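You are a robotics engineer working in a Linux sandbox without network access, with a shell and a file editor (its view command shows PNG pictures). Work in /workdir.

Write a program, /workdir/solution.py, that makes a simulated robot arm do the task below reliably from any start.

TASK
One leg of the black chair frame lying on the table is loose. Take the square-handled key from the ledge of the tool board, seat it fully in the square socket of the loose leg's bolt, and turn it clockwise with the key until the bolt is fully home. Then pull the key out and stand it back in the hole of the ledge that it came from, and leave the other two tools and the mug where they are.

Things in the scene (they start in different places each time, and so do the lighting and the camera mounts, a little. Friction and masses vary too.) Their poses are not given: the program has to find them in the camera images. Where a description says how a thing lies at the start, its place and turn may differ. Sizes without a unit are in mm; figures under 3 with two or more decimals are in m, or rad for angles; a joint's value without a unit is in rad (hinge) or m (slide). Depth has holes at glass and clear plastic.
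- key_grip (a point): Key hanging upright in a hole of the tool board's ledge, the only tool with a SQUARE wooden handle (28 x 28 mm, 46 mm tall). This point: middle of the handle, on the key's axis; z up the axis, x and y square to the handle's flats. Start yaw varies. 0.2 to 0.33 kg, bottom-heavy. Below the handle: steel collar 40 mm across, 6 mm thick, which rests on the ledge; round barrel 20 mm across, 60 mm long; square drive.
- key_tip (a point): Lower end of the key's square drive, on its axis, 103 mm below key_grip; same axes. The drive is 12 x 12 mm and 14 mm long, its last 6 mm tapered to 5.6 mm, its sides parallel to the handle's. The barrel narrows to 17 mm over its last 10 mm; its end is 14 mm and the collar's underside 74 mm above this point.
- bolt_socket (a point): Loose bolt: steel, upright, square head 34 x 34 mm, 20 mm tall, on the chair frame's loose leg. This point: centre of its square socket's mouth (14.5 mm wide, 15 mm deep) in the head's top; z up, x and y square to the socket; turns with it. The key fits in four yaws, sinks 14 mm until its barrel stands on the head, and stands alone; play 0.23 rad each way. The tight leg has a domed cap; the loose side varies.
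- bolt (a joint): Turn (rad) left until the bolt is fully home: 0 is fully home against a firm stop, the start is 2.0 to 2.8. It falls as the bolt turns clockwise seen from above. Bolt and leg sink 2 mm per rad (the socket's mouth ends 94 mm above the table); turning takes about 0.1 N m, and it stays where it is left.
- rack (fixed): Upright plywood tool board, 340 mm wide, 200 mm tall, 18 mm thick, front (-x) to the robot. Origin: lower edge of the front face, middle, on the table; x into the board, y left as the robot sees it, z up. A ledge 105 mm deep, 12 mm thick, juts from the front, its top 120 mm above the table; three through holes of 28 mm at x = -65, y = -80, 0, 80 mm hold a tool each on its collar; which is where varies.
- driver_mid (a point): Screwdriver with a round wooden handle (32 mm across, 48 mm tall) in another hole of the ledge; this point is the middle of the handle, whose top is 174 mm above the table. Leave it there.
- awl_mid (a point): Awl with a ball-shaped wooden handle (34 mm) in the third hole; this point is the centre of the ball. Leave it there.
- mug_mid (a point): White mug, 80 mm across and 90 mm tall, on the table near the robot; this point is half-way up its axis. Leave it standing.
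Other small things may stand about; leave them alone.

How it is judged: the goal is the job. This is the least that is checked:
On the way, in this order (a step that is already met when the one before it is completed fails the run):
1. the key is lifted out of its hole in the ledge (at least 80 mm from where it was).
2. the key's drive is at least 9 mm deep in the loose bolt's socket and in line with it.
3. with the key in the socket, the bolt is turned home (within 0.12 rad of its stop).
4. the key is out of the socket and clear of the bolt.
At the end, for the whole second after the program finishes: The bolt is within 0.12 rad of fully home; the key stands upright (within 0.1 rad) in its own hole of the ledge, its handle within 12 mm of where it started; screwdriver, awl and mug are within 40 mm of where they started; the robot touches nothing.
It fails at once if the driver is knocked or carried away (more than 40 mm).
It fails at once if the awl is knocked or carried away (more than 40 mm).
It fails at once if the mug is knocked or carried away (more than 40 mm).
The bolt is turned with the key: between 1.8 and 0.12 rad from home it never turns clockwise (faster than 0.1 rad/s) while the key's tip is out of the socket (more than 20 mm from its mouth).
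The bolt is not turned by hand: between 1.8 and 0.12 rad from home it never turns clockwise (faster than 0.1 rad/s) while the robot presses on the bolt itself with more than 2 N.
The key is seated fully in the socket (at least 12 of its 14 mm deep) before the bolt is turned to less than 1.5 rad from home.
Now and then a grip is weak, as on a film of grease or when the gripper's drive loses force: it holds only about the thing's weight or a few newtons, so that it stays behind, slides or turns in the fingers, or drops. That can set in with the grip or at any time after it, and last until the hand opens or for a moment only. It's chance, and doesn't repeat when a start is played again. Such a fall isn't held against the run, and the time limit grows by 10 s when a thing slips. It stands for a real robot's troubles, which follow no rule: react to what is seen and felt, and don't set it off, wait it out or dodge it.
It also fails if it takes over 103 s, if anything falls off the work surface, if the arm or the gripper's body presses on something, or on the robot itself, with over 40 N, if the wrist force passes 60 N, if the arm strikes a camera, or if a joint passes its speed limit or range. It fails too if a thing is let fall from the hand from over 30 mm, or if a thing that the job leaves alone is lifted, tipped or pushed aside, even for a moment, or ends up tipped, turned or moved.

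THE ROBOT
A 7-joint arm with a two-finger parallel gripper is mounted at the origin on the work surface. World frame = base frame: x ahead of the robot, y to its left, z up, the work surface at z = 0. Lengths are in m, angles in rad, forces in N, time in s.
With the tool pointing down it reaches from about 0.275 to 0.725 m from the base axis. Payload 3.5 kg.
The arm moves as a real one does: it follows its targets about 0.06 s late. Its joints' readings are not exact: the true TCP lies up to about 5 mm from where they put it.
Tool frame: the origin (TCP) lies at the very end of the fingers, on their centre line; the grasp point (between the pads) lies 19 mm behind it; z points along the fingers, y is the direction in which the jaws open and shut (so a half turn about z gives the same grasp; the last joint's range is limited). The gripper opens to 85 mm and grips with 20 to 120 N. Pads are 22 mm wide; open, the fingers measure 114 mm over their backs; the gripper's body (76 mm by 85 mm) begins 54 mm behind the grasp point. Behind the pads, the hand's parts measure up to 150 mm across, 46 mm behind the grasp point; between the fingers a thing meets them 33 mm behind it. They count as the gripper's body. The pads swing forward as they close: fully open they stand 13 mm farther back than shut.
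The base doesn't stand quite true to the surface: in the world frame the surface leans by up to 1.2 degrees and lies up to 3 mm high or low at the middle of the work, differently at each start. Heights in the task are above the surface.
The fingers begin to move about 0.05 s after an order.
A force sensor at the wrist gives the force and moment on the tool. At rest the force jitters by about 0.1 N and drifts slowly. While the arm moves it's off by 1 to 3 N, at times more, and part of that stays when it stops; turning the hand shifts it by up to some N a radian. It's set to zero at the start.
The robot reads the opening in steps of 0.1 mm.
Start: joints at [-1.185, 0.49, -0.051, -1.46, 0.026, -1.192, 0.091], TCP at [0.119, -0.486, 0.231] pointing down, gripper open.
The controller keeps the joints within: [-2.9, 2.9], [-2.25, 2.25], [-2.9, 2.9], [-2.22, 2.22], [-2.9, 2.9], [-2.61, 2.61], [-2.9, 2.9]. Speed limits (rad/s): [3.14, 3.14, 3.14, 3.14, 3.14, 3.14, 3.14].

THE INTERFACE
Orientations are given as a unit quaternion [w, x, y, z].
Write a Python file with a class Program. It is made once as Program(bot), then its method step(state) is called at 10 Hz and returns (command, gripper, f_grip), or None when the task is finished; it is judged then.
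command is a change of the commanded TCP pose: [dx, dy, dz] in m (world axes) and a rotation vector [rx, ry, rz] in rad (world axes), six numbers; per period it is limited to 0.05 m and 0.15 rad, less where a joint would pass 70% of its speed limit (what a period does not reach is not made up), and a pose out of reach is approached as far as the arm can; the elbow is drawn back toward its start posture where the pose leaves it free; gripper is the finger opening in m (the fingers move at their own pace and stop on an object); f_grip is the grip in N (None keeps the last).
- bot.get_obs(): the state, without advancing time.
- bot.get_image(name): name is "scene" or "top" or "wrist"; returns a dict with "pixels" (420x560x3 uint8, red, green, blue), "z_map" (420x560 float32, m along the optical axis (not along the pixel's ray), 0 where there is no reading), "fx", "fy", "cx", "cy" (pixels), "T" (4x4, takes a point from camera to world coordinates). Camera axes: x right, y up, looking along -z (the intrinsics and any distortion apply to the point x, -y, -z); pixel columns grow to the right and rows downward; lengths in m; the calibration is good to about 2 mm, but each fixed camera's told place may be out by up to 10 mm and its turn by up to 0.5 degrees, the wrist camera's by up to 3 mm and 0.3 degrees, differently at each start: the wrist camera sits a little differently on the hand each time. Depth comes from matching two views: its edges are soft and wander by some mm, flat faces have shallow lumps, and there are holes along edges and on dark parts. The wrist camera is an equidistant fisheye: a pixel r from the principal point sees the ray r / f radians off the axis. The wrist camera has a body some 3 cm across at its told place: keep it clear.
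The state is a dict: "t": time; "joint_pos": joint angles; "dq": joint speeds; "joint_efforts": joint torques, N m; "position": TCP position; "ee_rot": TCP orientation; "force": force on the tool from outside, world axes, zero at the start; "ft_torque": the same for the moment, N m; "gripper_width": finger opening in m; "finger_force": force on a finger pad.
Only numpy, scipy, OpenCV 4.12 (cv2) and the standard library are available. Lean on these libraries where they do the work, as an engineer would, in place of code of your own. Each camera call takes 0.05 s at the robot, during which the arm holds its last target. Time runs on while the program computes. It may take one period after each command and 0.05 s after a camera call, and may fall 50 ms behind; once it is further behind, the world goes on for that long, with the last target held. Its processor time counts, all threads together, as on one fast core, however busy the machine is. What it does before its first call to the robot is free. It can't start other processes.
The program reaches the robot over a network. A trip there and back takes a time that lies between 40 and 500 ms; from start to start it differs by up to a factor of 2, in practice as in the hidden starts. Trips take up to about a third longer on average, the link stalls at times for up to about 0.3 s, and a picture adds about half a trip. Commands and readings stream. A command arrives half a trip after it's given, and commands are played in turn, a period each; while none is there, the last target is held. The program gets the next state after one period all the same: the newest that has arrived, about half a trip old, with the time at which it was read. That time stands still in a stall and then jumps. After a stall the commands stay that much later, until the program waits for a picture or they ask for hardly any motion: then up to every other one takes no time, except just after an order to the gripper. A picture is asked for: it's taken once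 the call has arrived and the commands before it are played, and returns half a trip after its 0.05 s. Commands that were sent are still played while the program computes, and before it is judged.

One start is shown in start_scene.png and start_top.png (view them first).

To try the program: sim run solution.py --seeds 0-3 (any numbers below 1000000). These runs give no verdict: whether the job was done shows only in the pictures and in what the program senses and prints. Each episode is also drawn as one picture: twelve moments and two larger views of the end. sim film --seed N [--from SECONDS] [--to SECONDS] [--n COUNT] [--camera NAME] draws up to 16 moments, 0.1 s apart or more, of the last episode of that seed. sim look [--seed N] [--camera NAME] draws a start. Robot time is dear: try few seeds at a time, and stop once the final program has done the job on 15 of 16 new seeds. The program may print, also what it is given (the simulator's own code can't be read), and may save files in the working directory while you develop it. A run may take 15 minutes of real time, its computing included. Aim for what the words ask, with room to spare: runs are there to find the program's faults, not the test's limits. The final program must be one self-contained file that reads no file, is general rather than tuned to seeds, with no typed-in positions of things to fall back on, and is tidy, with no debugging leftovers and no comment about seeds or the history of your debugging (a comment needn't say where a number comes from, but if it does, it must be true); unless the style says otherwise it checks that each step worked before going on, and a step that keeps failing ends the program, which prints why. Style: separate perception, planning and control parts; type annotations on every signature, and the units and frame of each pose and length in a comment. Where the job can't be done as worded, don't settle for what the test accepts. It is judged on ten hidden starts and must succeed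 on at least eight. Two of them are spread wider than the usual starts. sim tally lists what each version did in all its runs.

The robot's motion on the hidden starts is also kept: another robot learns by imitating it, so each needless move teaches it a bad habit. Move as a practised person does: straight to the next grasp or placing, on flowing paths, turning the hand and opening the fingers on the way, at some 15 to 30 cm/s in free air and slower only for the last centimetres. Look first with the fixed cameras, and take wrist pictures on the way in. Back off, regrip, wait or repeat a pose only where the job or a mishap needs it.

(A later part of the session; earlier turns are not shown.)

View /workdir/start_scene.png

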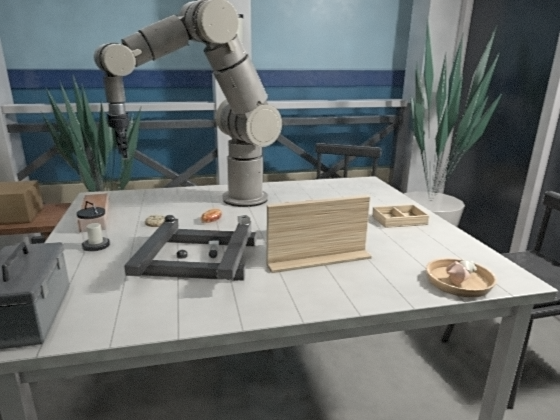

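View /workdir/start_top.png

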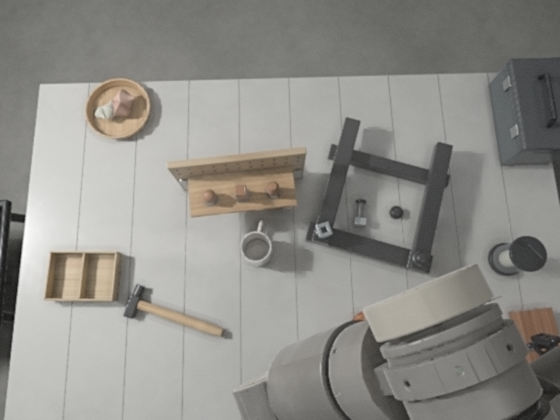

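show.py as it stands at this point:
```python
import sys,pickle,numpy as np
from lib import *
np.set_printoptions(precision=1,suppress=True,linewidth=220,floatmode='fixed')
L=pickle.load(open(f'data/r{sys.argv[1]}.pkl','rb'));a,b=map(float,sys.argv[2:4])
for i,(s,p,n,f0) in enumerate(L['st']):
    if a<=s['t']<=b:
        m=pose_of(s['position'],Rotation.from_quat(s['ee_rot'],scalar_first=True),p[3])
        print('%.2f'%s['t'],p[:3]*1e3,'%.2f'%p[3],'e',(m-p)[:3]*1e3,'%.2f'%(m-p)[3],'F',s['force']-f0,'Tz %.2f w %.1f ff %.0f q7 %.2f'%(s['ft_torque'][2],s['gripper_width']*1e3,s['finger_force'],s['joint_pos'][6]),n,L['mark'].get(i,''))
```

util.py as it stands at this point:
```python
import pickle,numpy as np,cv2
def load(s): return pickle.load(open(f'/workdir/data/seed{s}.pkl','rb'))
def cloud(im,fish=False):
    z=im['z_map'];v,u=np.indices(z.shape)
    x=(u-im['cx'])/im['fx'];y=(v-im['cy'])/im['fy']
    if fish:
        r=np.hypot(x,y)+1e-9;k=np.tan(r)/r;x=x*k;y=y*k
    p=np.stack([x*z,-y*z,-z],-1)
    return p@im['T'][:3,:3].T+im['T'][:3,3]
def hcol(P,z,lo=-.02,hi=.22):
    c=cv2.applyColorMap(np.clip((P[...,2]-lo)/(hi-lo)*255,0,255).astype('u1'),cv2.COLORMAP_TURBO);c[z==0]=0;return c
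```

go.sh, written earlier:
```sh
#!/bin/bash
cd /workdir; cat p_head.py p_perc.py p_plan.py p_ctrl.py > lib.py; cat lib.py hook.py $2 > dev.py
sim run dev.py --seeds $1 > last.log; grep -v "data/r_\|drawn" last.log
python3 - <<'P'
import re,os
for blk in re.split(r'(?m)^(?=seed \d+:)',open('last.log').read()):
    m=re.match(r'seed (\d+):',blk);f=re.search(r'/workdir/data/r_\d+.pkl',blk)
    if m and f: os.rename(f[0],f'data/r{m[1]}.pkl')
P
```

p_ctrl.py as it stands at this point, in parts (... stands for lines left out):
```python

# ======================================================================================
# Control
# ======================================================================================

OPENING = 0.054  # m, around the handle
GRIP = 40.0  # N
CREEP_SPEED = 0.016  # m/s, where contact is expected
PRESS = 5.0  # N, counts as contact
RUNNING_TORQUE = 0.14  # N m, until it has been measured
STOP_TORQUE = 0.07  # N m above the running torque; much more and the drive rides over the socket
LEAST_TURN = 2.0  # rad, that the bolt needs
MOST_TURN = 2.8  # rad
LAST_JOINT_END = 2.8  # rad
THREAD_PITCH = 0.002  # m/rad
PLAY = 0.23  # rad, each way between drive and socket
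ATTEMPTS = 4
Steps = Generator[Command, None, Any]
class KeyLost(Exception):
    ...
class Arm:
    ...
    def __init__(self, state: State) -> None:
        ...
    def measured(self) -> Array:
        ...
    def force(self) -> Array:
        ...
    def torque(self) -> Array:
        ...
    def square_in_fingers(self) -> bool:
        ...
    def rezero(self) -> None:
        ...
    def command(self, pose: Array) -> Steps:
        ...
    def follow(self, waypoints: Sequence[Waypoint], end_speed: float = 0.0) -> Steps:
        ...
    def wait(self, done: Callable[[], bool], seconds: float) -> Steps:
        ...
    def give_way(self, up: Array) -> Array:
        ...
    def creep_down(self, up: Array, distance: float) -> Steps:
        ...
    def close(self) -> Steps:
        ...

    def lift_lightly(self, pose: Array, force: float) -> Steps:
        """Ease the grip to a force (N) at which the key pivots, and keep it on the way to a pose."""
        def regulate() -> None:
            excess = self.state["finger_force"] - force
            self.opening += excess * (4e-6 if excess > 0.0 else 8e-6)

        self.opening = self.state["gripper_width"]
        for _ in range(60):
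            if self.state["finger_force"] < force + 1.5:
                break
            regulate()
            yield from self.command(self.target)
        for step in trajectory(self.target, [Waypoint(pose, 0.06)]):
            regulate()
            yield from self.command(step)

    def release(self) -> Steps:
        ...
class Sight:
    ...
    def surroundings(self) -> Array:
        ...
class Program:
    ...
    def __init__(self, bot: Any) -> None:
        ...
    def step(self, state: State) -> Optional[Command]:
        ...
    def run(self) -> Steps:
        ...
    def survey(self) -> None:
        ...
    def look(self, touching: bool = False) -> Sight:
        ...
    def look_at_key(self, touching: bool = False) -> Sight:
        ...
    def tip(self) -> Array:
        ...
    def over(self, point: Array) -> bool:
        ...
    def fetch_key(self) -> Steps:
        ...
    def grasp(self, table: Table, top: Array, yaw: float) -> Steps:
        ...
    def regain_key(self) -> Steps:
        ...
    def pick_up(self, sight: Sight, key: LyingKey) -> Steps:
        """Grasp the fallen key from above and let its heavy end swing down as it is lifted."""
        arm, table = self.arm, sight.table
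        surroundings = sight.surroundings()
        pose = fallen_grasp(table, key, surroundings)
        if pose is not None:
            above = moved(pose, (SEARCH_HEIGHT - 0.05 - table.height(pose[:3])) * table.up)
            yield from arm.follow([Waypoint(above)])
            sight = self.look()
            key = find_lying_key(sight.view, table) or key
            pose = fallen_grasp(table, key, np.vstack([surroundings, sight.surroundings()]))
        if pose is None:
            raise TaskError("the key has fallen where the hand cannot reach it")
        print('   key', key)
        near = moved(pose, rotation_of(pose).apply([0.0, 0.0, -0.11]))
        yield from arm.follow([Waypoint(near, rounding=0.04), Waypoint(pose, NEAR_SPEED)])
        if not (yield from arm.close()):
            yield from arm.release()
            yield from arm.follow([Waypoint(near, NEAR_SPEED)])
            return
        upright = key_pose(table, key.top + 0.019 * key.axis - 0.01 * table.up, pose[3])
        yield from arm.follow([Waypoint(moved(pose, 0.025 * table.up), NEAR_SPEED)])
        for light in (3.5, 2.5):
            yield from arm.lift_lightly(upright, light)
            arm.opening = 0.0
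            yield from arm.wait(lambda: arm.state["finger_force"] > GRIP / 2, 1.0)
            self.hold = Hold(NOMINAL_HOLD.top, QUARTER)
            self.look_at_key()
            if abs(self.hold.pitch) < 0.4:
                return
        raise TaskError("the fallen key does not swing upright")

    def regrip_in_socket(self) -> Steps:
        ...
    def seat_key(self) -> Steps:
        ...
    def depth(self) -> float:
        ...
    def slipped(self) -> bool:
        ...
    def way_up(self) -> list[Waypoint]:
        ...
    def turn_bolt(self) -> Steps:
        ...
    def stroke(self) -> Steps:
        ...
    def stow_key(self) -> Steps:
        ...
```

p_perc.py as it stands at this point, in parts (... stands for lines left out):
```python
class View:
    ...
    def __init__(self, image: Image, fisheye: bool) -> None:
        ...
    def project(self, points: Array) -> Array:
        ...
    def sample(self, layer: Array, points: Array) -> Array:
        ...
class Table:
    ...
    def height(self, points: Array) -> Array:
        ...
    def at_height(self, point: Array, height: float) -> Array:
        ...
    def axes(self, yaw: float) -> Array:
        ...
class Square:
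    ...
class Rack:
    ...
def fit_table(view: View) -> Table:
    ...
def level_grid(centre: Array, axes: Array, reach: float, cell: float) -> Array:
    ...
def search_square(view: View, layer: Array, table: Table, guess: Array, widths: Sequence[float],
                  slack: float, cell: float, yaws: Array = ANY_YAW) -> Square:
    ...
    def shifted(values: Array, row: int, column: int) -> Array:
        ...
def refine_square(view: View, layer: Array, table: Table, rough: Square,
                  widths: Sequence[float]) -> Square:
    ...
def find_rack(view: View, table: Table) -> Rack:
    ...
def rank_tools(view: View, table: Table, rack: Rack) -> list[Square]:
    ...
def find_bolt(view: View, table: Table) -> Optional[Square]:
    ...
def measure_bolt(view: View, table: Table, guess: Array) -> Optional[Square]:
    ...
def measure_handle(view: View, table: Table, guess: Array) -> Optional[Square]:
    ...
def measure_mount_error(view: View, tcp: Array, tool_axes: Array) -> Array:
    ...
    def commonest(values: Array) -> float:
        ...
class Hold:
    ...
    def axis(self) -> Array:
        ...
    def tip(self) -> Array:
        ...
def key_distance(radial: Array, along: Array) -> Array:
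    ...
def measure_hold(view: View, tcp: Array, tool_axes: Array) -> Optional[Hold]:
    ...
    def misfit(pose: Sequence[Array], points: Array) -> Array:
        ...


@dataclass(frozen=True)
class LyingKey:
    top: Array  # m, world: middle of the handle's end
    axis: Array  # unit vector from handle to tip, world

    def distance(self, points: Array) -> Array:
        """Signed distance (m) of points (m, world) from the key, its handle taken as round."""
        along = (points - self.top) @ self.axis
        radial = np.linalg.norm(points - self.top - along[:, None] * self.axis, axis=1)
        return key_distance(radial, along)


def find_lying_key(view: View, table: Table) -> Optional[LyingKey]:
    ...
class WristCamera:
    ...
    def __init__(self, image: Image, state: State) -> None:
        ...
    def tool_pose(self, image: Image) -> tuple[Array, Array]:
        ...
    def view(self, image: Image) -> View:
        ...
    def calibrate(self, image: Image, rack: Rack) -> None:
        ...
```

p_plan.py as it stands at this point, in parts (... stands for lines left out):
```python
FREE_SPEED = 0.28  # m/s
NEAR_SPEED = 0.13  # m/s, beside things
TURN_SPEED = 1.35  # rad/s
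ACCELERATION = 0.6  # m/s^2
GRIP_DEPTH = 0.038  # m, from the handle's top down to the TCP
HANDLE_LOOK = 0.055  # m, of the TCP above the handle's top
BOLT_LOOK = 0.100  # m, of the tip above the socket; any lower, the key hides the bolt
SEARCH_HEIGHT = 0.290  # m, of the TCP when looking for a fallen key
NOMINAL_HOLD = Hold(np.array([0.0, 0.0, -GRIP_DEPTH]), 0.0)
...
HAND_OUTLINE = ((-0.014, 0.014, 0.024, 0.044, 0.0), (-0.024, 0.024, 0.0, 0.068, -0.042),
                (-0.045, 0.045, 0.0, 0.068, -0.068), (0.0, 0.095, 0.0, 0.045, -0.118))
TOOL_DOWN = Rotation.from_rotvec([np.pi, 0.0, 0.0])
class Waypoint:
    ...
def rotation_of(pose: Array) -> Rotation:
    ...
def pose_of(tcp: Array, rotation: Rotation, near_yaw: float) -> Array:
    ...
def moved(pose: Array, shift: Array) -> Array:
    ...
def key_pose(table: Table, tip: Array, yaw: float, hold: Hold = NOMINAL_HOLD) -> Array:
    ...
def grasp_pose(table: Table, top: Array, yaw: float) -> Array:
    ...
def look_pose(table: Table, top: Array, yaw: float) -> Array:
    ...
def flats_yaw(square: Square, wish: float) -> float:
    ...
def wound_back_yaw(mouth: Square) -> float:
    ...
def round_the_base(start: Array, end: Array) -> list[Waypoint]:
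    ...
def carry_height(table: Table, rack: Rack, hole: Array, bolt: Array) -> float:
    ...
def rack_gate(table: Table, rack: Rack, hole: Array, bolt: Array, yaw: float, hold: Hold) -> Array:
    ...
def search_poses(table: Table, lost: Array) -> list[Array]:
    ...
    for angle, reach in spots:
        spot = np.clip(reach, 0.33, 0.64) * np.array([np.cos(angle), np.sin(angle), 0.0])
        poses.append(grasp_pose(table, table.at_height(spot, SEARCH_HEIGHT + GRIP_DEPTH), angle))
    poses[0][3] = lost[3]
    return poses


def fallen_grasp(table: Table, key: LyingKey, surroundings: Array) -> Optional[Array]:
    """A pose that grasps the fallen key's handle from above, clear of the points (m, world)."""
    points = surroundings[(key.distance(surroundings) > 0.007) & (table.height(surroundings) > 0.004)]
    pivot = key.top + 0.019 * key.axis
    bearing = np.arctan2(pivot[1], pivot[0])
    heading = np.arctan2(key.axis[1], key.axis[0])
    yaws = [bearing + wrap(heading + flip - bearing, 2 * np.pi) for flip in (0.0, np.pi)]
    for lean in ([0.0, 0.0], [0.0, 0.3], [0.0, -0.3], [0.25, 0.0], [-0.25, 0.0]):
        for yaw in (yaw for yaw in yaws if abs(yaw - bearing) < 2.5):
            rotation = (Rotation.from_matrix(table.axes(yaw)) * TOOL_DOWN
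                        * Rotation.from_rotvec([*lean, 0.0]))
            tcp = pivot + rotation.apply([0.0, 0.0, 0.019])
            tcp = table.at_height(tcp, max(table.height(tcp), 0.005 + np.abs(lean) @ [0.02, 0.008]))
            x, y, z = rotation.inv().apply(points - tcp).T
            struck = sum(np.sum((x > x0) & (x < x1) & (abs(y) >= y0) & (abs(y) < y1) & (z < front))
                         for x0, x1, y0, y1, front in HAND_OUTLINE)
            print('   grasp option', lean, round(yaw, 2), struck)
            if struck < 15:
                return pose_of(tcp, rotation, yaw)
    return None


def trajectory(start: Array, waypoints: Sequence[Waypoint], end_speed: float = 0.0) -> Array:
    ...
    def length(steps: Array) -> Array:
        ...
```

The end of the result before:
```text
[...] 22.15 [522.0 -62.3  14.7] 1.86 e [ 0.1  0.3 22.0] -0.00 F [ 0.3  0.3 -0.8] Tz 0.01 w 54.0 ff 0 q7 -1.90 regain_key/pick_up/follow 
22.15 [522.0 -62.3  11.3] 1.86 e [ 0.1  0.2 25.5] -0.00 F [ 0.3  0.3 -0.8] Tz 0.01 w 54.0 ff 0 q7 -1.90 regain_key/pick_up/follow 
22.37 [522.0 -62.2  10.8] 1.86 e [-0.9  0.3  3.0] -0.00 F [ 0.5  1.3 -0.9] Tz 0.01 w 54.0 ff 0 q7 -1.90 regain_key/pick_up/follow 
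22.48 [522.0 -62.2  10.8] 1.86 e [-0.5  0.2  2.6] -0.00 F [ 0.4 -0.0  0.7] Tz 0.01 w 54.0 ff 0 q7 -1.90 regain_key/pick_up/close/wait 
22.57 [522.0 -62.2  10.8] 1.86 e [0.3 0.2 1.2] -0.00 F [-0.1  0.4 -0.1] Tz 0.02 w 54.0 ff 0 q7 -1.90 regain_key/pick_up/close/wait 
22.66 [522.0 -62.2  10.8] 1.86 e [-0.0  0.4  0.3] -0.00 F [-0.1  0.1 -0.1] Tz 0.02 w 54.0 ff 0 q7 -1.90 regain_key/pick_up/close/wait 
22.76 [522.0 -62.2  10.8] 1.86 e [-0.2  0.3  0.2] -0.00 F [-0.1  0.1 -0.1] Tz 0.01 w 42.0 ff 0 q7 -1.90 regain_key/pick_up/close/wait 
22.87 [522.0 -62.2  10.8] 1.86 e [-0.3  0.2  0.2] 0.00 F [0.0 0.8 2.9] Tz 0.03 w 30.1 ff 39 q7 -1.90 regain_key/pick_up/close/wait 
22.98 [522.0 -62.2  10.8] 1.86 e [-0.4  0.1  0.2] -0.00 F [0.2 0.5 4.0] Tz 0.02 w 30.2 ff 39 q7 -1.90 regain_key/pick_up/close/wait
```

```bash
cd /workdir; python3 show.py 0 30.5 36.6 | cut -c1-6,25-27,55-200 | awk 'NR%1==0' | sed 's/regain_key.pick_up//'; python3 - <<'E'
from util import *
L=pickle.load(open(f'data/r0.pkl','rb'));I=[i for i in L['im'] if i[0]=='wrist'];print([round(i[2]['t'],1) for i in I])
cv2.imwrite('a.png',np.hstack([cv2.resize(I[k][1]['pixels'][100:260,240:380,::-1],None,fx=3,fy=3) for k in (3,5,7,9)]))
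E
```

View /workdir/a.png

```text
30.50 ] 1[0.0 0.4 0.1] Tz 0.02 w 54.0 ff 0 q7 -1.88 /close/wait 
30.58 ] 1 [ 0.9 -1.1 -1.4] Tz 0.02 w 54.0 ff 0 q7 -1.88 /close/wait 
30.70 ] 10 F [-0.2  0.2 -0.8] Tz 0.02 w 54.0 ff 0 q7 -1.88 /close/wait 
30.79 ] 10 F [0.4 0.1 0.0] Tz 0.02 w 48.1 ff 0 q7 -1.88 /close/wait 
30.90 ] 10 F [ 0.5 -0.2  0.4] Tz -0.02 w 32.0 ff 2 q7 -1.88 /close/wait 
30.98 ] 10 F [-0.4 -0.5  3.3] Tz 0.03 w 29.8 ff 39 q7 -1.88 /close/wait 
31.09 ] 10 F [ 0.1 -1.2  2.8] Tz 0.04 w 29.8 ff 39 q7 -1.88 /close/wait 
31.18 ] 10 F [0.4 0.2 2.3] Tz 0.01 w 29.8 ff 39 q7 -1.88 /close/wait 
31.29 ] 10 F [0.8 0.7 1.4] Tz -0.01 w 29.8 ff 39 q7 -1.88 /close/wait 
31.40 ] 10 F [0.2 0.5 0.8] Tz 0.01 w 29.8 ff 39 q7 -1.88 /close/wait 
31.50 ] 10 F [-0.1  0.4 -0.2] Tz 0.03 w 29.8 ff 39 q7 -1.88 /close/wait 
31.60 ] 10 F [-0.0 -0.1 -0.6] Tz 0.03 w 29.8 ff 39 q7 -1.88 /close/wait 
31.69 ] 10 F [-0.1  0.3 -0.9] Tz 0.04 w 29.8 ff 39 q7 -1.88 /close/wait 
31.80 ] 10 F [ 0.1 -0.2 -0.0] Tz 0.04 w 29.8 ff 39 q7 -1.88 /close/wait 
31.82 ] 10 F [0.2 0.0 0.1] Tz 0.04 w 29.8 ff 39 q7 -1.88 /close/wait 
31.98 ] 10 F [ 0.0 -0.1  0.3] Tz 0.04 w 29.8 ff 39 q7 -1.89 /follow 
32.08 ] 10 F [ 0.3 -0.2  0.3] Tz 0.04 w 29.8 ff 39 q7 -1.89 /follow 
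32.19 ] 10.00 F [ 0.5  0.0 -1.8] Tz 0.01 w 29.8 ff 39 q7 -1.89 /follow 
32.30 ] 10.00 F [ 0.8 -0.2 -3.7] Tz 0.02 w 29.8 ff 40 q7 -1.89 /follow 
32.38 ] 10.00 F [ 0.5 -0.4 -2.7] Tz 0.02 w 29.8 ff 40 q7 -1.89 /follow 
32.48 ] 10 F [ 0.9  0.7 -0.8] Tz 0.02 w 29.8 ff 40 q7 -1.89 /follow 
32.58 ] 10 F [ 0.7 -0.2 -1.5] Tz 0.01 w 29.8 ff 40 q7 -1.89 /lift_lightly 
32.69 ] 10 F [ 0.2 -0.1 -2.5] Tz 0.01 w 29.8 ff 40 q7 -1.89 /lift_lightly 
32.79 ] 10 F [ 0.3 -0.3 -2.0] Tz 0.01 w 29.8 ff 40 q7 -1.89 /lift_lightly 
32.88 ] 10 F [ 0.2 -0.2 -2.6] Tz 0.02 w 29.8 ff 40 q7 -1.89 /lift_lightly 
32.99 ] 10 F [ 0.2 -0.2 -2.5] Tz 0.02 w 30.3 ff 27 q7 -1.89 /lift_lightly 
33.10 ] 10 F [ 0.2 -0.0 -2.1] Tz 0.02 w 30.5 ff 24 q7 -1.89 /lift_lightly 
33.20 ] 10 F [ 0.3 -0.0 -2.4] Tz 0.02 w 30.6 ff 22 q7 -1.89 /lift_lightly 
33.30 ] 10 F [ 0.3 -0.1 -2.4] Tz 0.02 w 30.7 ff 20 q7 -1.89 /lift_lightly 
33.40 ] 10 F [ 0.2  0.1 -2.3] Tz 0.02 w 30.8 ff 18 q7 -1.89 /lift_lightly 
33.50 ] 10 F [ 0.4  0.1 -2.2] Tz 0.02 w 30.8 ff 17 q7 -1.89 /lift_lightly 
33.60 ] 10 F [ 0.5 -0.2 -2.6] Tz 0.03 w 30.9 ff 16 q7 -1.89 /lift_lightly 
33.70 ] 10 F [ 0.4 -0.0 -2.4] Tz 0.01 w 30.9 ff 15 q7 -1.89 /lift_lightly 
33.79 ] 1 F [ 0.3 -0.1 -2.3] Tz 0.02 w 31.0 ff 14 q7 -1.89 /lift_lightly 
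33.88 ] 1 F [ 0.2 -0.2 -2.5] Tz 0.02 w 31.0 ff 13 q7 -1.89 /lift_lightly 
34.00 ] 1 F [ 0.4 -0.1 -2.3] Tz 0.01 w 31.1 ff 13 q7 -1.89 /lift_lightly 
34.10 ] 10 F [ 0.4 -0.2 -0.3] Tz 0.01 w 31.1 ff 0 q7 -1.89 /lift_lightly 
34.20 ] 10 F [ 0.3 -0.1 -0.6] Tz 0.02 w 31.1 ff 0 q7 -1.89 /lift_lightly 
34.27 ] 10 F [ 0.4 -0.2 -0.3] Tz 0.02 w 31.2 ff 0 q7 -1.89 /lift_lightly 
34.39 ] 10.00 F [-0.4 -0.4 -1.3] Tz 0.01 w 31.1 ff 0 q7 -1.89 /lift_lightly 
34.39 ] 10.00 F [-0.4 -0.4 -1.3] Tz 0.01 w 31.1 ff 0 q7 -1.89 /lift_lightly 
34.58 ] 10.00 F [ 0.0 -0.8 -0.8] Tz 0.02 w 31.1 ff 0 q7 -1.89 /lift_lightly 
34.70 ] 1.00 F [ 0.6 -0.1 -0.9] Tz 0.02 w 31.0 ff 0 q7 -1.89 /lift_lightly 
34.79 ] 10.00 F [ 0.8  0.5 -0.3] Tz 0.03 w 31.0 ff 0 q7 -1.89 /lift_lightly 
34.90 ] 10.00 F [-0.5  0.9 -0.3] Tz 0.01 w 31.0 ff 0 q7 -1.88 /lift_lightly 
34.99 ] 10.00 F [ 0.2 -0.4 -1.4] Tz 0.01 w 31.0 ff 0 q7 -1.88 /lift_lightly 
35.08 ] 10.00 F [ 1.1 -0.8 -0.7] Tz 0.02 w 30.9 ff 0 q7 -1.88 /lift_lightly 
35.20 ] 10.00 F [ 0.1  0.3 -0.2] Tz 0.01 w 30.9 ff 0 q7 -1.88 /lift_lightly 
35.30 ] 10.00 F [-1.0 -0.3  0.8] Tz 0.01 w 30.9 ff 0 q7 -1.88 /lift_lightly 
35.39 ] 10.00 F [ 0.5 -0.1 -0.5] Tz 0.02 w 30.9 ff 0 q7 -1.88 /lift_lightly 
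35.48 ] 10.00 F [-0.3 -0.8 -0.0] Tz 0.02 w 30.8 ff 0 q7 -1.88 /lift_lightly 
35.59 ] 10 F [ 0.7 -0.8 -0.4] Tz 0.02 w 30.8 ff 0 q7 -1.88 /lift_lightly 
35.69 ] 10 F [ 0.7  0.1 -0.2] Tz 0.02 w 30.8 ff 0 q7 -1.88 /wait 
35.79 ] 1 [ 0.3  0.3 -0.2] Tz 0.02 w 30.7 ff 0 q7 -1.88 /wait 
35.88 ] 10 F [-0.2 -0.2 -0.8] Tz 0.01 w 30.2 ff 0 q7 -1.88 /wait 
35.97 ] 10 F [ 0.3 -0.2 -0.2] Tz 0.02 w 17.5 ff 0 q7 -1.88 /wait 
36.09 ] 10 F [ 0.2 -0.1 -0.3] Tz 0.02 w 0.4 ff 0 q7 -1.88 /wait 
36.19 ] 1 F [ 0.0  0.1 -0.3] Tz 0.02 w 0.0 ff 0 q7 -1.88 /wait/command 
36.30 ] 1[ 0.4 -0.1 -0.3] Tz 0.02 w 0.0 ff 0 q7 -1.88 /wait/command 
36.38 ] 10 F [ 0.2 -0.1 -0.6] Tz 0.02 w 0.0 ff 0 q7 -1.88 /wait/command 
36.50 ] 10 F [ 0.4  0.0 -0.3] Tz 0.02 w 0.0 ff 0 q7 -1.88 regain_key/release/wait 
36.60 ] 10 F [ 0.4  0.1 -0.4] Tz 0.02 w 0.5 ff 0 q7 -1.88 regain_key/release/wait 
[0.4, 4.7, 10.1, 12.3, 19.0, 20.4, 27.2, 28.4, 38.5, 39.8]
```

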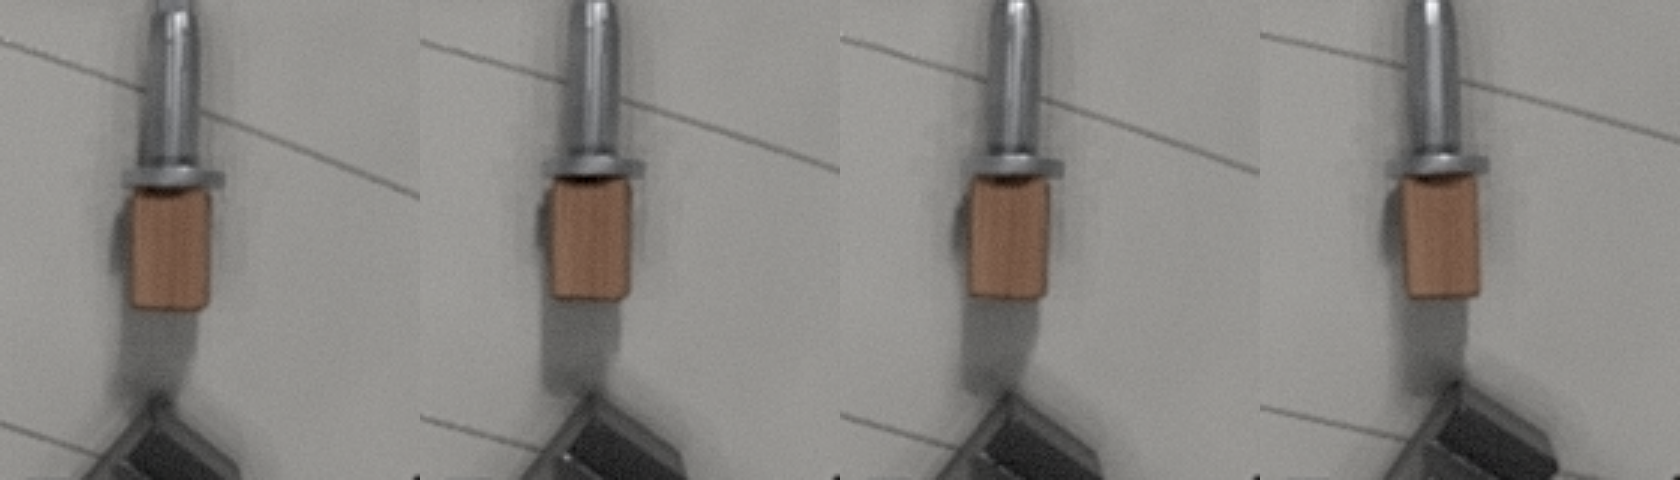

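```bash
cd /workdir; sim film --seed 0 --from 30.6 --to 34.4 --n 6 --camera wrist; cp pics/$(ls -t pics | head -1) a.png
```

View /workdir/a.png

```text
picture: /workdir/pics/part_0_0.png
```

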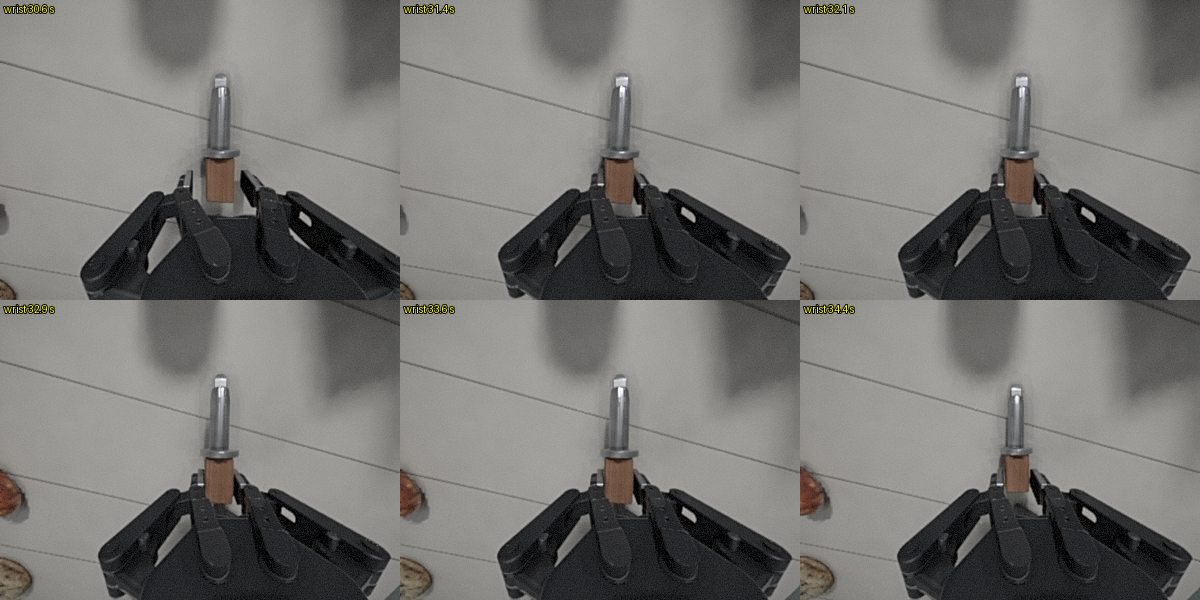

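```bash
cd /workdir; python3 - <<'E'
c=open('p_ctrl.py').read()
a=c.index('        if not (yield from arm.close()):\n            yield from arm.release()');b=c.index('        for light in (3.5')
c=c[:a]+'''        arm.opening, arm.grip = 0.0, LEAST_GRIP
        yield from arm.wait(lambda: arm.state["finger_force"] > LEAST_GRIP / 2, 1.0)
        # Friction holds a rolled handle by its edges; sliding lets the pads settle on the flats.
        yield from arm.follow([Waypoint(nodded(table, pose, key), 0.06)])
        arm.holding = yield from arm.wait(arm.square_in_fingers, 0.5)
        if not arm.holding:
            yield from arm.release()
            yield from arm.follow([Waypoint(near, NEAR_SPEED)])
            return
        upright = key_pose(table, key.pivot - 0.01 * table.up, pose[3])
        yield from arm.follow([Waypoint(moved(pose, 0.02 * table.up), NEAR_SPEED)])
'''+c[b:]
c=c.replace("            arm.opening = 0.0\n            yield from arm.wait(lambda: arm.state[\"finger_force\"] > GRIP / 2, 1.0)","            arm.opening, arm.grip = 0.0, GRIP\n            yield from arm.wait(lambda: arm.state[\"finger_force\"] > GRIP / 2, 1.0)")
c=c.replace("GRIP = 40.0  # N\n","GRIP = 40.0  # N\nLEAST_GRIP = 20.0  # N\n")
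open('p_ctrl.py','w').write(c)
s=open('p_perc.py').read()
s=s.replace('''    def distance(self, points''','''    @property
    def pivot(self) -> Array:
        """Where the pads take the handle (m, world)."""
        return self.top + 0.019 * self.axis

    def distance(self, points''')
open('p_perc.py','w').write(s)
p=open('p_plan.py').read()
p=p.replace("    pivot = key.top + 0.019 * key.axis\n","    pivot = key.pivot\n")
p=p.replace("def fallen_grasp",'''def nodded(table: Table, pose: Array, key: LyingKey) -> Array:
    """The grasp pose raised a little and tipped so that it leans the key's tip on its support."""
    nod = Rotation.from_rotvec(0.27 * unit(np.cross(table.up, key.axis)))
    tcp = key.pivot + nod.apply(pose[:3] - key.pivot) + 0.004 * table.up
    return pose_of(tcp, nod * rotation_of(pose), pose[3])


def fallen_grasp''')
open('p_plan.py','w').write(p)
E
./go.sh 0 inj2.py;  python3 show.py 0 14.4 23 | sed 's/regain_key.pick_up//;s/.* e .*F / /' 
```

```text
seed 0: ran (53.66 s, 2.42 s of it while the program computed)
  peaks (forces smoothed over 0.04 s; joint_speed as a share of its limit): {'wrist_N': 5.31, 'joint_speed': 0.39}
  printed:
    The key left the fingers at 8.9 s.
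       lying cost 0.6412551074927738 745
       grasp option [0.0, 0.0] 1.81 0
       lying cost 0.5290933487114844 1090
       grasp option [0.0, 0.0] 1.79 0
       key LyingKey(top=array([ 0.52, -0.08,  0.03]), axis=array([-0.21,  0.96, -0.2 ]))
    The key left the fingers at 19.3 s.
       lying cost 0.8982348479930136 1171
       grasp option [0.0, 0.0] 1.83 0
       lying cost 0.4946753518049924 1063
       grasp option [0.0, 0.0] 1.81 0
       key LyingKey(top=array([ 0.52, -0.08,  0.03]), axis=array([-0.23,  0.95, -0.21]))
    The key left the fingers at 30.7 s.
       lying cost 0.890638822722779 1247
       grasp option [0.0, 0.0] 1.8 0
       lying cost 0.6438996885432187 1052
       grasp option [0.0, 0.0] 1.8 0
       key LyingKey(top=array([ 0.53, -0.09,  0.03]), axis=array([-0.23,  0.95, -0.2 ]))
    The key left the fingers at 41.3 s.
       lying cost 0.698897452619404 1219
       grasp option [0.0, 0.0] 1.8 0
       lying cost 1.2167604143045256 1043
       grasp option [0.0, 0.0] 1.81 0
       key LyingKey(top=array([ 0.53, -0.09,  0.03]), axis=array([-0.23,  0.95, -0.2 ]))
    The key left the fingers at 51.9 s.
    Stopped: the key keeps slipping out of the fingers.
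       CHECK start 2.01 end 0.441
1 run
 [-0.3 -0.1 -0.5] Tz 0.02 w 40.8 ff 0 q7 -1.78 /wait 
 [-0.8 -0.0  2.2] Tz 0.04 w 30.7 ff 21 q7 -1.78 /wait 
 [-0.9 -0.5  3.2] Tz 0.04 w 30.7 ff 21 q7 -1.79 /follow 
 [0.4 0.6 2.6] Tz 0.00 w 30.7 ff 21 q7 -1.79 /follow 
 [-1.3  0.4  0.6] Tz 0.06 w 30.7 ff 20 q7 -1.77 /follow 
 [ 0.5 -0.6  0.2] Tz 0.00 w 30.3 ff 20 q7 -1.75 /follow 
 [ 0.2 -0.3  0.4] Tz -0.01 w 29.2 ff 20 q7 -1.72 /follow 
 [-0.7  0.1  0.3] Tz -0.00 w 28.1 ff 20 q7 -1.70 /follow 
 [0.4 0.3 2.1] Tz -0.01 w 27.8 ff 20 q7 -1.67 /follow 
 [-0.2  0.3  1.8] Tz -0.01 w 27.8 ff 20 q7 -1.64 /follow 
 [ 0.3 -0.1  2.3] Tz -0.00 w 27.8 ff 20 q7 -1.62 /follow 
 [-0.1 -0.3  2.5] Tz -0.01 w 27.8 ff 20 q7 -1.59 /follow 
 [ 0.9 -1.0  2.9] Tz -0.00 w 27.8 ff 20 q7 -1.56 /follow 
 [ 1.5 -1.1  3.5] Tz -0.00 w 27.8 ff 20 q7 -1.54 /follow 
 [1.0 0.1 2.9] Tz -0.02 w 27.8 ff 20 q7 -1.53 /follow 
 [0.1 0.6 2.0] Tz -0.03 w 27.8 ff 20 q7 -1.52 /follow 
 [ 0.1 -1.7 -1.9] Tz 0.01 w 27.7 ff 20 q7 -1.54 /follow 
 [-0.3 -0.6 -2.6] Tz 0.01 w 27.7 ff 20 q7 -1.59 /follow 
 [-0.3 -0.6 -2.9] Tz 0.01 w 27.7 ff 20 q7 -1.64 /follow 
 [ 0.3  0.4 -2.5] Tz 0.01 w 27.7 ff 20 q7 -1.69 /follow 
 [-1.1 -0.6 -1.7] Tz 0.02 w 27.7 ff 20 q7 -1.74 /follow 
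 [-0.2  1.6 -1.9] Tz 0.02 w 27.7 ff 20 q7 -1.79 /follow 
 [ 0.3  0.3 -2.4] Tz 0.01 w 27.7 ff 20 q7 -1.81 /lift_lightly 
 [-0.1  1.3 -2.7] Tz 0.02 w 27.7 ff 20 q7 -1.81 /lift_lightly 
 [ 0.1  0.1 -2.0] Tz 0.02 w 27.7 ff 20 q7 -1.81 /lift_lightly 
 [ 0.4  0.2 -2.3] Tz 0.02 w 27.7 ff 20 q7 -1.82 /lift_lightly 
 [-0.2 -0.3 -1.9] Tz 0.02 w 27.9 ff 7 q7 -1.82 /lift_lightly 
 [-0.1  0.3 -1.1] Tz 0.02 w 28.0 ff 3 q7 -1.82 /lift_lightly 
 [ 0.0 -0.5  0.2] Tz 0.02 w 28.0 ff 0 q7 -1.82 /lift_lightly 
 [ 0.5 -0.3  0.3] Tz 0.01 w 28.0 ff 0 q7 -1.82 /lift_lightly 
 [-0.4 -0.0 -2.9] Tz 0.01 w 28.0 ff 1 q7 -1.82 /lift_lightly 
 [ 0.3  0.7 -2.6] Tz 0.02 w 28.0 ff 0 q7 -1.82 /lift_lightly 
 [-0.1  0.5 -1.4] Tz 0.01 w 28.0 ff 0 q7 -1.82 /lift_lightly 
 [-1.3  0.7 -0.3] Tz 0.01 w 28.0 ff 0 q7 -1.82 /lift_lightly 
 [ 0.0 -0.3 -0.2] Tz 0.02 w 27.9 ff 0 q7 -1.82 /lift_lightly 
 [-0.0  0.8 -0.0] Tz 0.01 w 27.9 ff 0 q7 -1.83 /lift_lightly 
 [-0.5 -0.0 -0.1] Tz 0.01 w 27.9 ff 0 q7 -1.83 /lift_lightly 
 [-0.3 -0.0 -0.6] Tz 0.01 w 27.9 ff 0 q7 -1.83 /lift_lightly 
 [-0.7 -1.0 -0.8] Tz 0.02 w 27.8 ff 0 q7 -1.83 /lift_lightly 
 [ 0.2 -0.3  0.5] Tz 0.02 w 27.8 ff 0 q7 -1.83 /lift_lightly 
 [0.4 0.3 0.7] Tz 0.02 w 27.8 ff 0 q7 -1.83 /lift_lightly 
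 [-0.7 -0.2  0.4] Tz 0.02 w 27.7 ff 0 q7 -1.83 /lift_lightly 
 [-0.4  0.7 -1.9] Tz 0.02 w 27.7 ff 0 q7 -1.83 /lift_lightly 
 [-0.1 -0.2 -0.3] Tz 0.01 w 27.7 ff 0 q7 -1.83 /wait 
 [-0.0  0.7  0.3] Tz 0.02 w 27.7 ff 0 q7 -1.83 /wait 
 [ 0.0  0.1 -0.8] Tz 0.02 w 25.2 ff 0 q7 -1.83 /wait 
 [ 0.0 -0.5 -0.1] Tz 0.01 w 13.1 ff 0 q7 -1.83 /wait 
 [ 0.0 -0.3 -0.1] Tz 0.02 w 0.0 ff 0 q7 -1.83 /wait/command 
 [-0.1  0.2 -0.1] Tz 0.01 w 0.0 ff 0 q7 -1.83 /wait/command 
 [-0.2 -0.1 -0.6] Tz 0.02 w 0.0 ff 0 q7 -1.83 /wait/command 
 [-0.1  0.1 -0.2] Tz 0.02 w 0.0 ff 0 q7 -1.83 regain_key/release/wait 
 [-0.1 -0.0 -0.3] Tz 0.02 w 0.0 ff 0 q7 -1.83 regain_key/release/wait 
 [ 0.2  0.2 -0.2] Tz 0.02 w 4.7 ff 0 q7 -1.83 regain_key/release/wait 
 [0.1 0.1 0.1] Tz 0.02 w 19.6 ff 0 q7 -1.83 regain_key/release/wait 
 [-0.0 -0.0  0.1] Tz 0.02 w 32.0 ff 0 q7 -1.83 regain_key/release/wait 
 [-0.0  0.2 -0.2] Tz 0.01 w 49.4 ff 0 q7 -1.83 regain_key/release/wait 
 [ 0.1 -0.0 -0.2] Tz 0.02 w 54.0 ff 0 q7 -1.83 regain_key/follow 
 [ 0.0  0.1 -0.1] Tz 0.02 w 54.0 ff 0 q7 -1.83 regain_key/follow 
 [-0.2 -0.2 -0.2] Tz 0.02 w 54.0 ff 0 q7 -1.83 regain_key/follow 
 [-0.0 -0.3 -1.3] Tz 0.02 w 54.0 ff 0 q7 -1.83 regain_key/follow 
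 [-0.0  0.5 -1.0] Tz 0.02 w 54.0 ff 0 q7 -1.83 regain_key/follow 
 [-0.4 -0.3 -0.6] Tz 0.02 w 54.0 ff 0 q7 -1.83 regain_key/follow 
 [ 0.5 -0.9 -2.1] Tz 0.02 w 54.0 ff 0 q7 -1.83 regain_key/follow 
 [-1.1 -0.5 -2.8] Tz 0.02 w 54.0 ff 0 q7 -1.82 regain_key/follow 
 [-0.6 -0.0  0.6] Tz 0.01 w 54.0 ff 0 q7 -1.82 regain_key/follow 
 [-1.1 -1.2 -1.4] Tz 0.01 w 54.0 ff 0 q7 -1.82 regain_key/follow 
 [-0.8  0.1  0.5] Tz 0.02 w 54.0 ff 0 q7 -1.81 regain_key/follow 
 [1.3 0.5 0.3] Tz 0.03 w 54.0 ff 0 q7 -1.81 regain_key/follow 
 [ 1.2 -0.5  0.9] Tz 0.01 w 54.0 ff 0 q7 -1.81 regain_key/follow 
 [ 0.4 -0.3  0.1] Tz 0.02 w 54.0 ff 0 q7 -1.81 /follow 
 [ 0.5 -0.3  0.3] Tz 0.02 w 54.0 ff 0 q7 -1.81 /follow 
 [ 0.2 -0.2  0.5] Tz 0.01 w 54.0 ff 0 q7 -1.81 /follow 
 [ 0.2 -0.2  0.5] Tz 0.01 w 54.0 ff 0 q7 -1.81 /follow 
 [ 0.7  0.8 -1.5] Tz 0.01 w 54.0 ff 0 q7 -1.83 /follow 
 [-0.4 -0.1  1.5] Tz 0.02 w 54.0 ff 0 q7 -1.83 /follow 
 [ 0.0 -0.4  1.0] Tz 0.02 w 54.0 ff 0 q7 -1.84 /follow
```

```bash
cd /workdir; python3 - <<'E'
c=open('p_ctrl.py').read()
c=c.replace("excess * (4e-6 if excess > 0.0 else 8e-6)","min(excess, 10.0) * (1.5e-6 if excess > 0.0 else 3e-6)").replace('''self.opening = self.state["gripper_width"]\n''','''self.opening = self.state["gripper_width"] - 0.00005\n''').replace("(3.5, 2.5)","(4.0, 3.0)")
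open('p_ctrl.py','w').write(c)
E
cat >> inj2.py <<'E'
    def pick_up(s,*a):
        s.k=getattr(s,'k',0)+1
        if s.k>2: raise TaskError('dev')
        yield from super().pick_up(*a)
E
./go.sh 0 inj2.py;  python3 show.py 0 16.4 24 | sed 's/regain_key.pick_up//;s/ -\?[0-9.]* e .*F / /' 
```

```text
seed 0: ran (28.96 s, 1.09 s of it while the program computed)
  peaks (forces smoothed over 0.04 s; joint_speed as a share of its limit): {'wrist_N': 5.98, 'joint_speed': 0.38}
  printed:
    The key left the fingers at 8.8 s.
       lying cost 0.6079139271341304 777
       grasp option [0.0, 0.0] 1.86 0
       lying cost 0.7508361095881915 1116
       grasp option [0.0, 0.0] 1.85 0
       key LyingKey(top=array([ 0.53, -0.08,  0.03]), axis=array([-0.27,  0.94, -0.2 ]))
       hold (array([-14.27,   0.  , -29.32]), 33.2)
       hold (array([-14.29,   0.  , -29.3 ]), 33.2)
    Stopped: the fallen key does not swing upright.
       CHECK start 2.01 end 0.441
1 run
16.40 [521.1 -65.8  24.1] [-2.0 -0.0 -2.6] Tz -0.00 w 27.8 ff 20 q7 -1.63 /pick_up/follow 
16.54 [520.8 -64.8  27.2] [-1.5  2.7 -3.3] Tz 0.03 w 27.8 ff 20 q7 -1.70 /pick_up/follow 
16.66 [520.6 -64.2  29.2] [ 0.4  4.0 -2.7] Tz 0.02 w 27.8 ff 20 q7 -1.75 /pick_up/follow 
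16.76 [520.5 -64.0  30.0] [-0.2 -1.3 -1.5] Tz 0.01 w 27.8 ff 20 q7 -1.80 /pick_up/follow 
16.83 [520.5 -63.9  30.2] [ 0.7 -0.5 -1.6] Tz 0.02 w 27.8 ff 20 q7 -1.84 /pick_up/follow 
16.93 [520.5 -63.9  30.2] [ 0.9 -1.3 -2.2] Tz 0.02 w 27.8 ff 20 q7 -1.86 /pick_up/lift_lightly 
17.06 [520.5 -63.9  30.2] [ 0.0 -1.0 -1.8] Tz 0.02 w 27.8 ff 20 q7 -1.88 /pick_up/lift_lightly 
17.15 [520.5 -63.9  30.2] [-0.3 -0.2 -1.7] Tz 0.02 w 27.8 ff 20 q7 -1.88 /pick_up/lift_lightly 
17.26 [520.5 -63.9  30.2] [-0.1 -0.0 -2.1] Tz 0.01 w 27.8 ff 20 q7 -1.88 /pick_up/lift_lightly 
17.34 [520.5 -63.9  30.2] [ 0.1 -0.3 -2.4] Tz 0.02 w 27.8 ff 13 q7 -1.88 /pick_up/lift_lightly 
17.44 [520.5 -63.9  30.2] [-0.1 -0.6 -2.5] Tz 0.03 w 27.9 ff 12 q7 -1.89 /pick_up/lift_lightly 
17.56 [520.5 -63.9  30.2] [-0.2 -0.4 -2.5] Tz 0.02 w 27.9 ff 11 q7 -1.89 /pick_up/lift_lightly 
17.62 [520.5 -63.9  30.2] [-0.1 -0.2 -2.7] Tz 0.03 w 27.9 ff 11 q7 -1.89 /pick_up/lift_lightly 
17.76 [520.5 -63.9  30.2] [-0.3 -0.3 -2.4] Tz 0.01 w 27.9 ff 10 q7 -1.89 /pick_up/lift_lightly 
17.84 [520.5 -63.9  30.2] [-0.2 -0.2 -2.4] Tz 0.02 w 27.9 ff 9 q7 -1.89 /pick_up/lift_lightly 
17.94 [520.5 -63.9  30.2] [-0.2 -0.3 -2.4] Tz 0.02 w 27.9 ff 9 q7 -1.89 /pick_up/lift_lightly 
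18.06 [520.5 -63.9  30.2] [-0.1 -0.3 -2.5] Tz 0.02 w 27.9 ff 8 q7 -1.89 /pick_up/lift_lightly 
18.15 [520.5 -63.9  30.2] [-0.0 -0.3 -2.2] Tz 0.02 w 27.9 ff 8 q7 -1.89 /pick_up/lift_lightly 
18.26 [520.5 -63.9  30.2] [-0.1 -0.3 -2.2] Tz 0.02 w 27.9 ff 7 q7 -1.89 /pick_up/lift_lightly 
18.36 [520.5 -63.9  30.2] [-0.1 -0.2 -2.2] Tz 0.02 w 27.9 ff 7 q7 -1.90 /pick_up/lift_lightly 
18.38 [520.5 -63.9  30.2] [-0.2 -0.1 -2.3] Tz 0.02 w 27.9 ff 7 q7 -1.90 /pick_up/lift_lightly 
18.56 [520.5 -63.9  30.2] [-0.3 -0.3 -2.2] Tz 0.03 w 27.9 ff 6 q7 -1.90 /pick_up/lift_lightly 
18.66 [520.5 -63.9  30.2] [-0.0 -0.3 -2.4] Tz 0.02 w 27.9 ff 6 q7 -1.90 /pick_up/lift_lightly 
18.74 [520.5 -63.9  30.2] [-0.2 -0.3 -2.0] Tz 0.01 w 27.9 ff 6 q7 -1.90 /pick_up/lift_lightly 
18.86 [520.5 -63.9  30.2] [-0.2  0.2 -1.0] Tz 0.04 w 27.9 ff 6 q7 -1.90 /pick_up/lift_lightly 
18.96 [520.5 -63.9  30.2] [-0.1 -0.4 -1.1] Tz 0.03 w 27.9 ff 5 q7 -1.90 /pick_up/lift_lightly 
19.06 [520.5 -64.0  33.6] [-0.2 -0.5 -0.8] Tz 0.02 w 27.9 ff 5 q7 -1.90 /pick_up/lift_lightly 
19.15 [520.5 -64.0  39.0] [ 0.1 -0.5 -0.9] Tz 0.02 w 28.0 ff 5 q7 -1.90 /pick_up/lift_lightly 
19.25 [520.6 -64.1  44.9] [-0.6 -0.3 -2.3] Tz 0.02 w 28.0 ff 5 q7 -1.90 /pick_up/lift_lightly 
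19.36 [520.6 -64.2  50.8] [-0.7 -0.6 -3.9] Tz 0.03 w 28.0 ff 5 q7 -1.90 /pick_up/lift_lightly 
19.46 [520.6 -64.2  56.8] [-0.5  0.1 -2.1] Tz 0.02 w 28.0 ff 5 q7 -1.90 /pick_up/lift_lightly 
19.55 [520.6 -64.3  62.7] [ 0.2 -0.3 -2.5] Tz 0.02 w 28.0 ff 5 q7 -1.90 /pick_up/lift_lightly 
19.64 [520.6 -64.4  68.7] [-0.1  0.6 -2.0] Tz 0.01 w 28.0 ff 5 q7 -1.90 /pick_up/lift_lightly 
19.76 [520.7 -64.5  74.6] [-0.4 -0.3 -2.0] Tz 0.01 w 28.0 ff 4 q7 -1.90 /pick_up/lift_lightly 
19.84 [520.7 -64.5  80.5] [-0.6 -0.7 -2.9] Tz 0.02 w 28.0 ff 4 q7 -1.90 /pick_up/lift_lightly 
19.96 [520.7 -64.6  86.5] [-0.0 -0.5 -1.6] Tz 0.02 w 28.0 ff 4 q7 -1.90 /pick_up/lift_lightly 
20.04 [520.7 -64.7  92.4] [-0.5 -0.4 -2.4] Tz 0.02 w 28.0 ff 4 q7 -1.90 /pick_up/lift_lightly 
20.14 [520.7 -64.7  98.3] [ 0.2 -1.1 -2.4] Tz 0.01 w 28.0 ff 4 q7 -1.90 /pick_up/lift_lightly 
20.25 [520.7 -64.8 103.7] [-0.2 -0.3 -2.4] Tz 0.01 w 28.0 ff 4 q7 -1.90 /pick_up/lift_lightly 
20.36 [520.7 -64.8 106.7] [-0.7 -0.5 -2.6] Tz 0.01 w 28.0 ff 4 q7 -1.90 /pick_up/lift_lightly 
20.44 [520.7 -64.8 107.2] [ 0.1  0.4 -1.7] Tz 0.02 w 28.0 ff 4 q7 -1.90 /pick_up/lift_lightly 
20.56 [520.7 -64.8 107.2] [ 0.5 -0.1 -1.9] Tz 0.01 w 28.0 ff 4 q7 -1.90 /pick_up/wait 
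20.65 [520.7 -64.8 107.2] [ 0.3 -0.1 -1.9] Tz 0.02 w 28.0 ff 4 q7 -1.90 /pick_up/wait 
20.75 [520.7 -64.8 107.2] [-0.2 -0.0 -2.6] Tz 0.02 w 27.4 ff 43 q7 -1.90 /pick_up/wait 
21.23 [521.0 -64.1 107.3] [ 0.0 -0.1  0.1] Tz 0.02 w 27.4 ff 43 q7 -1.90 /pick_up/lift_lightly 
21.33 [521.0 -64.1 107.3] [0.1 0.1 0.3] Tz 0.02 w 27.4 ff 43 q7 -1.90 /pick_up/lift_lightly 
21.43 [521.0 -64.1 107.3] [-0.3  0.0  0.2] Tz 0.02 w 27.4 ff 43 q7 -1.90 /pick_up/lift_lightly 
21.53 [521.0 -64.1 107.3] [-0.4  0.3  0.5] Tz 0.02 w 27.5 ff 35 q7 -1.90 /pick_up/lift_lightly 
21.62 [521.0 -64.1 107.3] [-0.2  0.3  0.1] Tz 0.01 w 27.5 ff 35 q7 -1.90 /pick_up/lift_lightly 
21.73 [521.0 -64.1 107.3] [-0.1  0.2  0.0] Tz 0.01 w 27.5 ff 34 q7 -1.90 /pick_up/lift_lightly 
21.83 [521.0 -64.1 107.3] [-0.0  0.3  0.2] Tz 0.01 w 27.6 ff 33 q7 -1.90 /pick_up/lift_lightly 
21.91 [521.0 -64.1 107.3] [-0.1  0.1  0.3] Tz 0.02 w 27.6 ff 32 q7 -1.90 /pick_up/lift_lightly 
22.03 [521.0 -64.1 107.3] [-0.3  0.2  0.3] Tz 0.01 w 27.6 ff 31 q7 -1.90 /pick_up/lift_lightly 
22.13 [521.0 -64.1 107.3] [-0.1  0.1  0.3] Tz 0.02 w 27.6 ff 30 q7 -1.90 /pick_up/lift_lightly 
22.15 [521.0 -64.1 107.3] [-0.3  0.2  0.1] Tz 0.02 w 27.6 ff 30 q7 -1.90 /pick_up/lift_lightly 
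22.15 [521.0 -64.1 107.3] [-0.3  0.2  0.1] Tz 0.02 w 27.6 ff 30 q7 -1.90 /pick_up/lift_lightly 
22.43 [521.0 -64.1 107.3] [-0.0  0.3  0.4] Tz 0.01 w 27.6 ff 29 q7 -1.90 /pick_up/lift_lightly 
22.50 [521.0 -64.1 107.3] [-0.1  0.2  0.2] Tz 0.02 w 27.6 ff 28 q7 -1.90 /pick_up/lift_lightly 
22.62 [521.0 -64.1 107.3] [-0.2 -0.0  0.2] Tz 0.02 w 27.6 ff 27 q7 -1.90 /pick_up/lift_lightly 
22.73 [521.0 -64.1 107.3] [-0.3 -0.1  0.2] Tz 0.02 w 27.6 ff 26 q7 -1.90 /pick_up/lift_lightly 
22.83 [521.0 -64.1 107.3] [0.1 0.3 0.3] Tz 0.01 w 27.7 ff 26 q7 -1.90 /pick_up/lift_lightly 
22.93 [521.0 -64.1 107.3] [-0.2  0.3  0.2] Tz 0.01 w 27.7 ff 25 q7 -1.90 /pick_up/lift_lightly 
23.02 [521.0 -64.1 107.3] [-0.2  0.2  0.4] Tz 0.01 w 27.7 ff 24 q7 -1.90 /pick_up/lift_lightly 
23.12 [521.0 -64.1 107.3] [-0.2  0.1  0.4] Tz 0.01 w 27.7 ff 23 q7 -1.90 /pick_up/lift_lightly 
23.23 [521.0 -64.1 107.3] [-0.2  0.1  0.4] Tz 0.01 w 27.7 ff 22 q7 -1.90 /pick_up/lift_lightly 
23.33 [521.0 -64.1 107.3] [-0.2  0.2  0.3] Tz 0.02 w 27.7 ff 22 q7 -1.90 /pick_up/lift_lightly 
23.42 [521.0 -64.1 107.3] [-0.3  0.2  0.3] Tz 0.02 w 27.7 ff 21 q7 -1.90 /pick_up/lift_lightly 
23.52 [521.0 -64.1 107.3] [-0.2  0.2  0.3] Tz 0.02 w 27.7 ff 20 q7 -1.90 /pick_up/lift_lightly 
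23.62 [521.0 -64.1 107.3] [-0.3  0.1  0.2] Tz 0.02 w 27.8 ff 19 q7 -1.90 /pick_up/lift_lightly 
23.73 [521.0 -64.1 107.3] [-0.2  0.0  0.3] Tz 0.02 w 27.8 ff 18 q7 -1.90 /pick_up/lift_lightly 
23.81 [521.0 -64.1 107.3] [-0.2  0.1  0.3] Tz 0.01 w 27.8 ff 17 q7 -1.90 /pick_up/lift_lightly 
23.93 [521.0 -64.1 107.3] [ 0.1 -0.0  0.2] Tz 0.02 w 27.8 ff 17 q7 -1.90 /pick_up/lift_lightly
```

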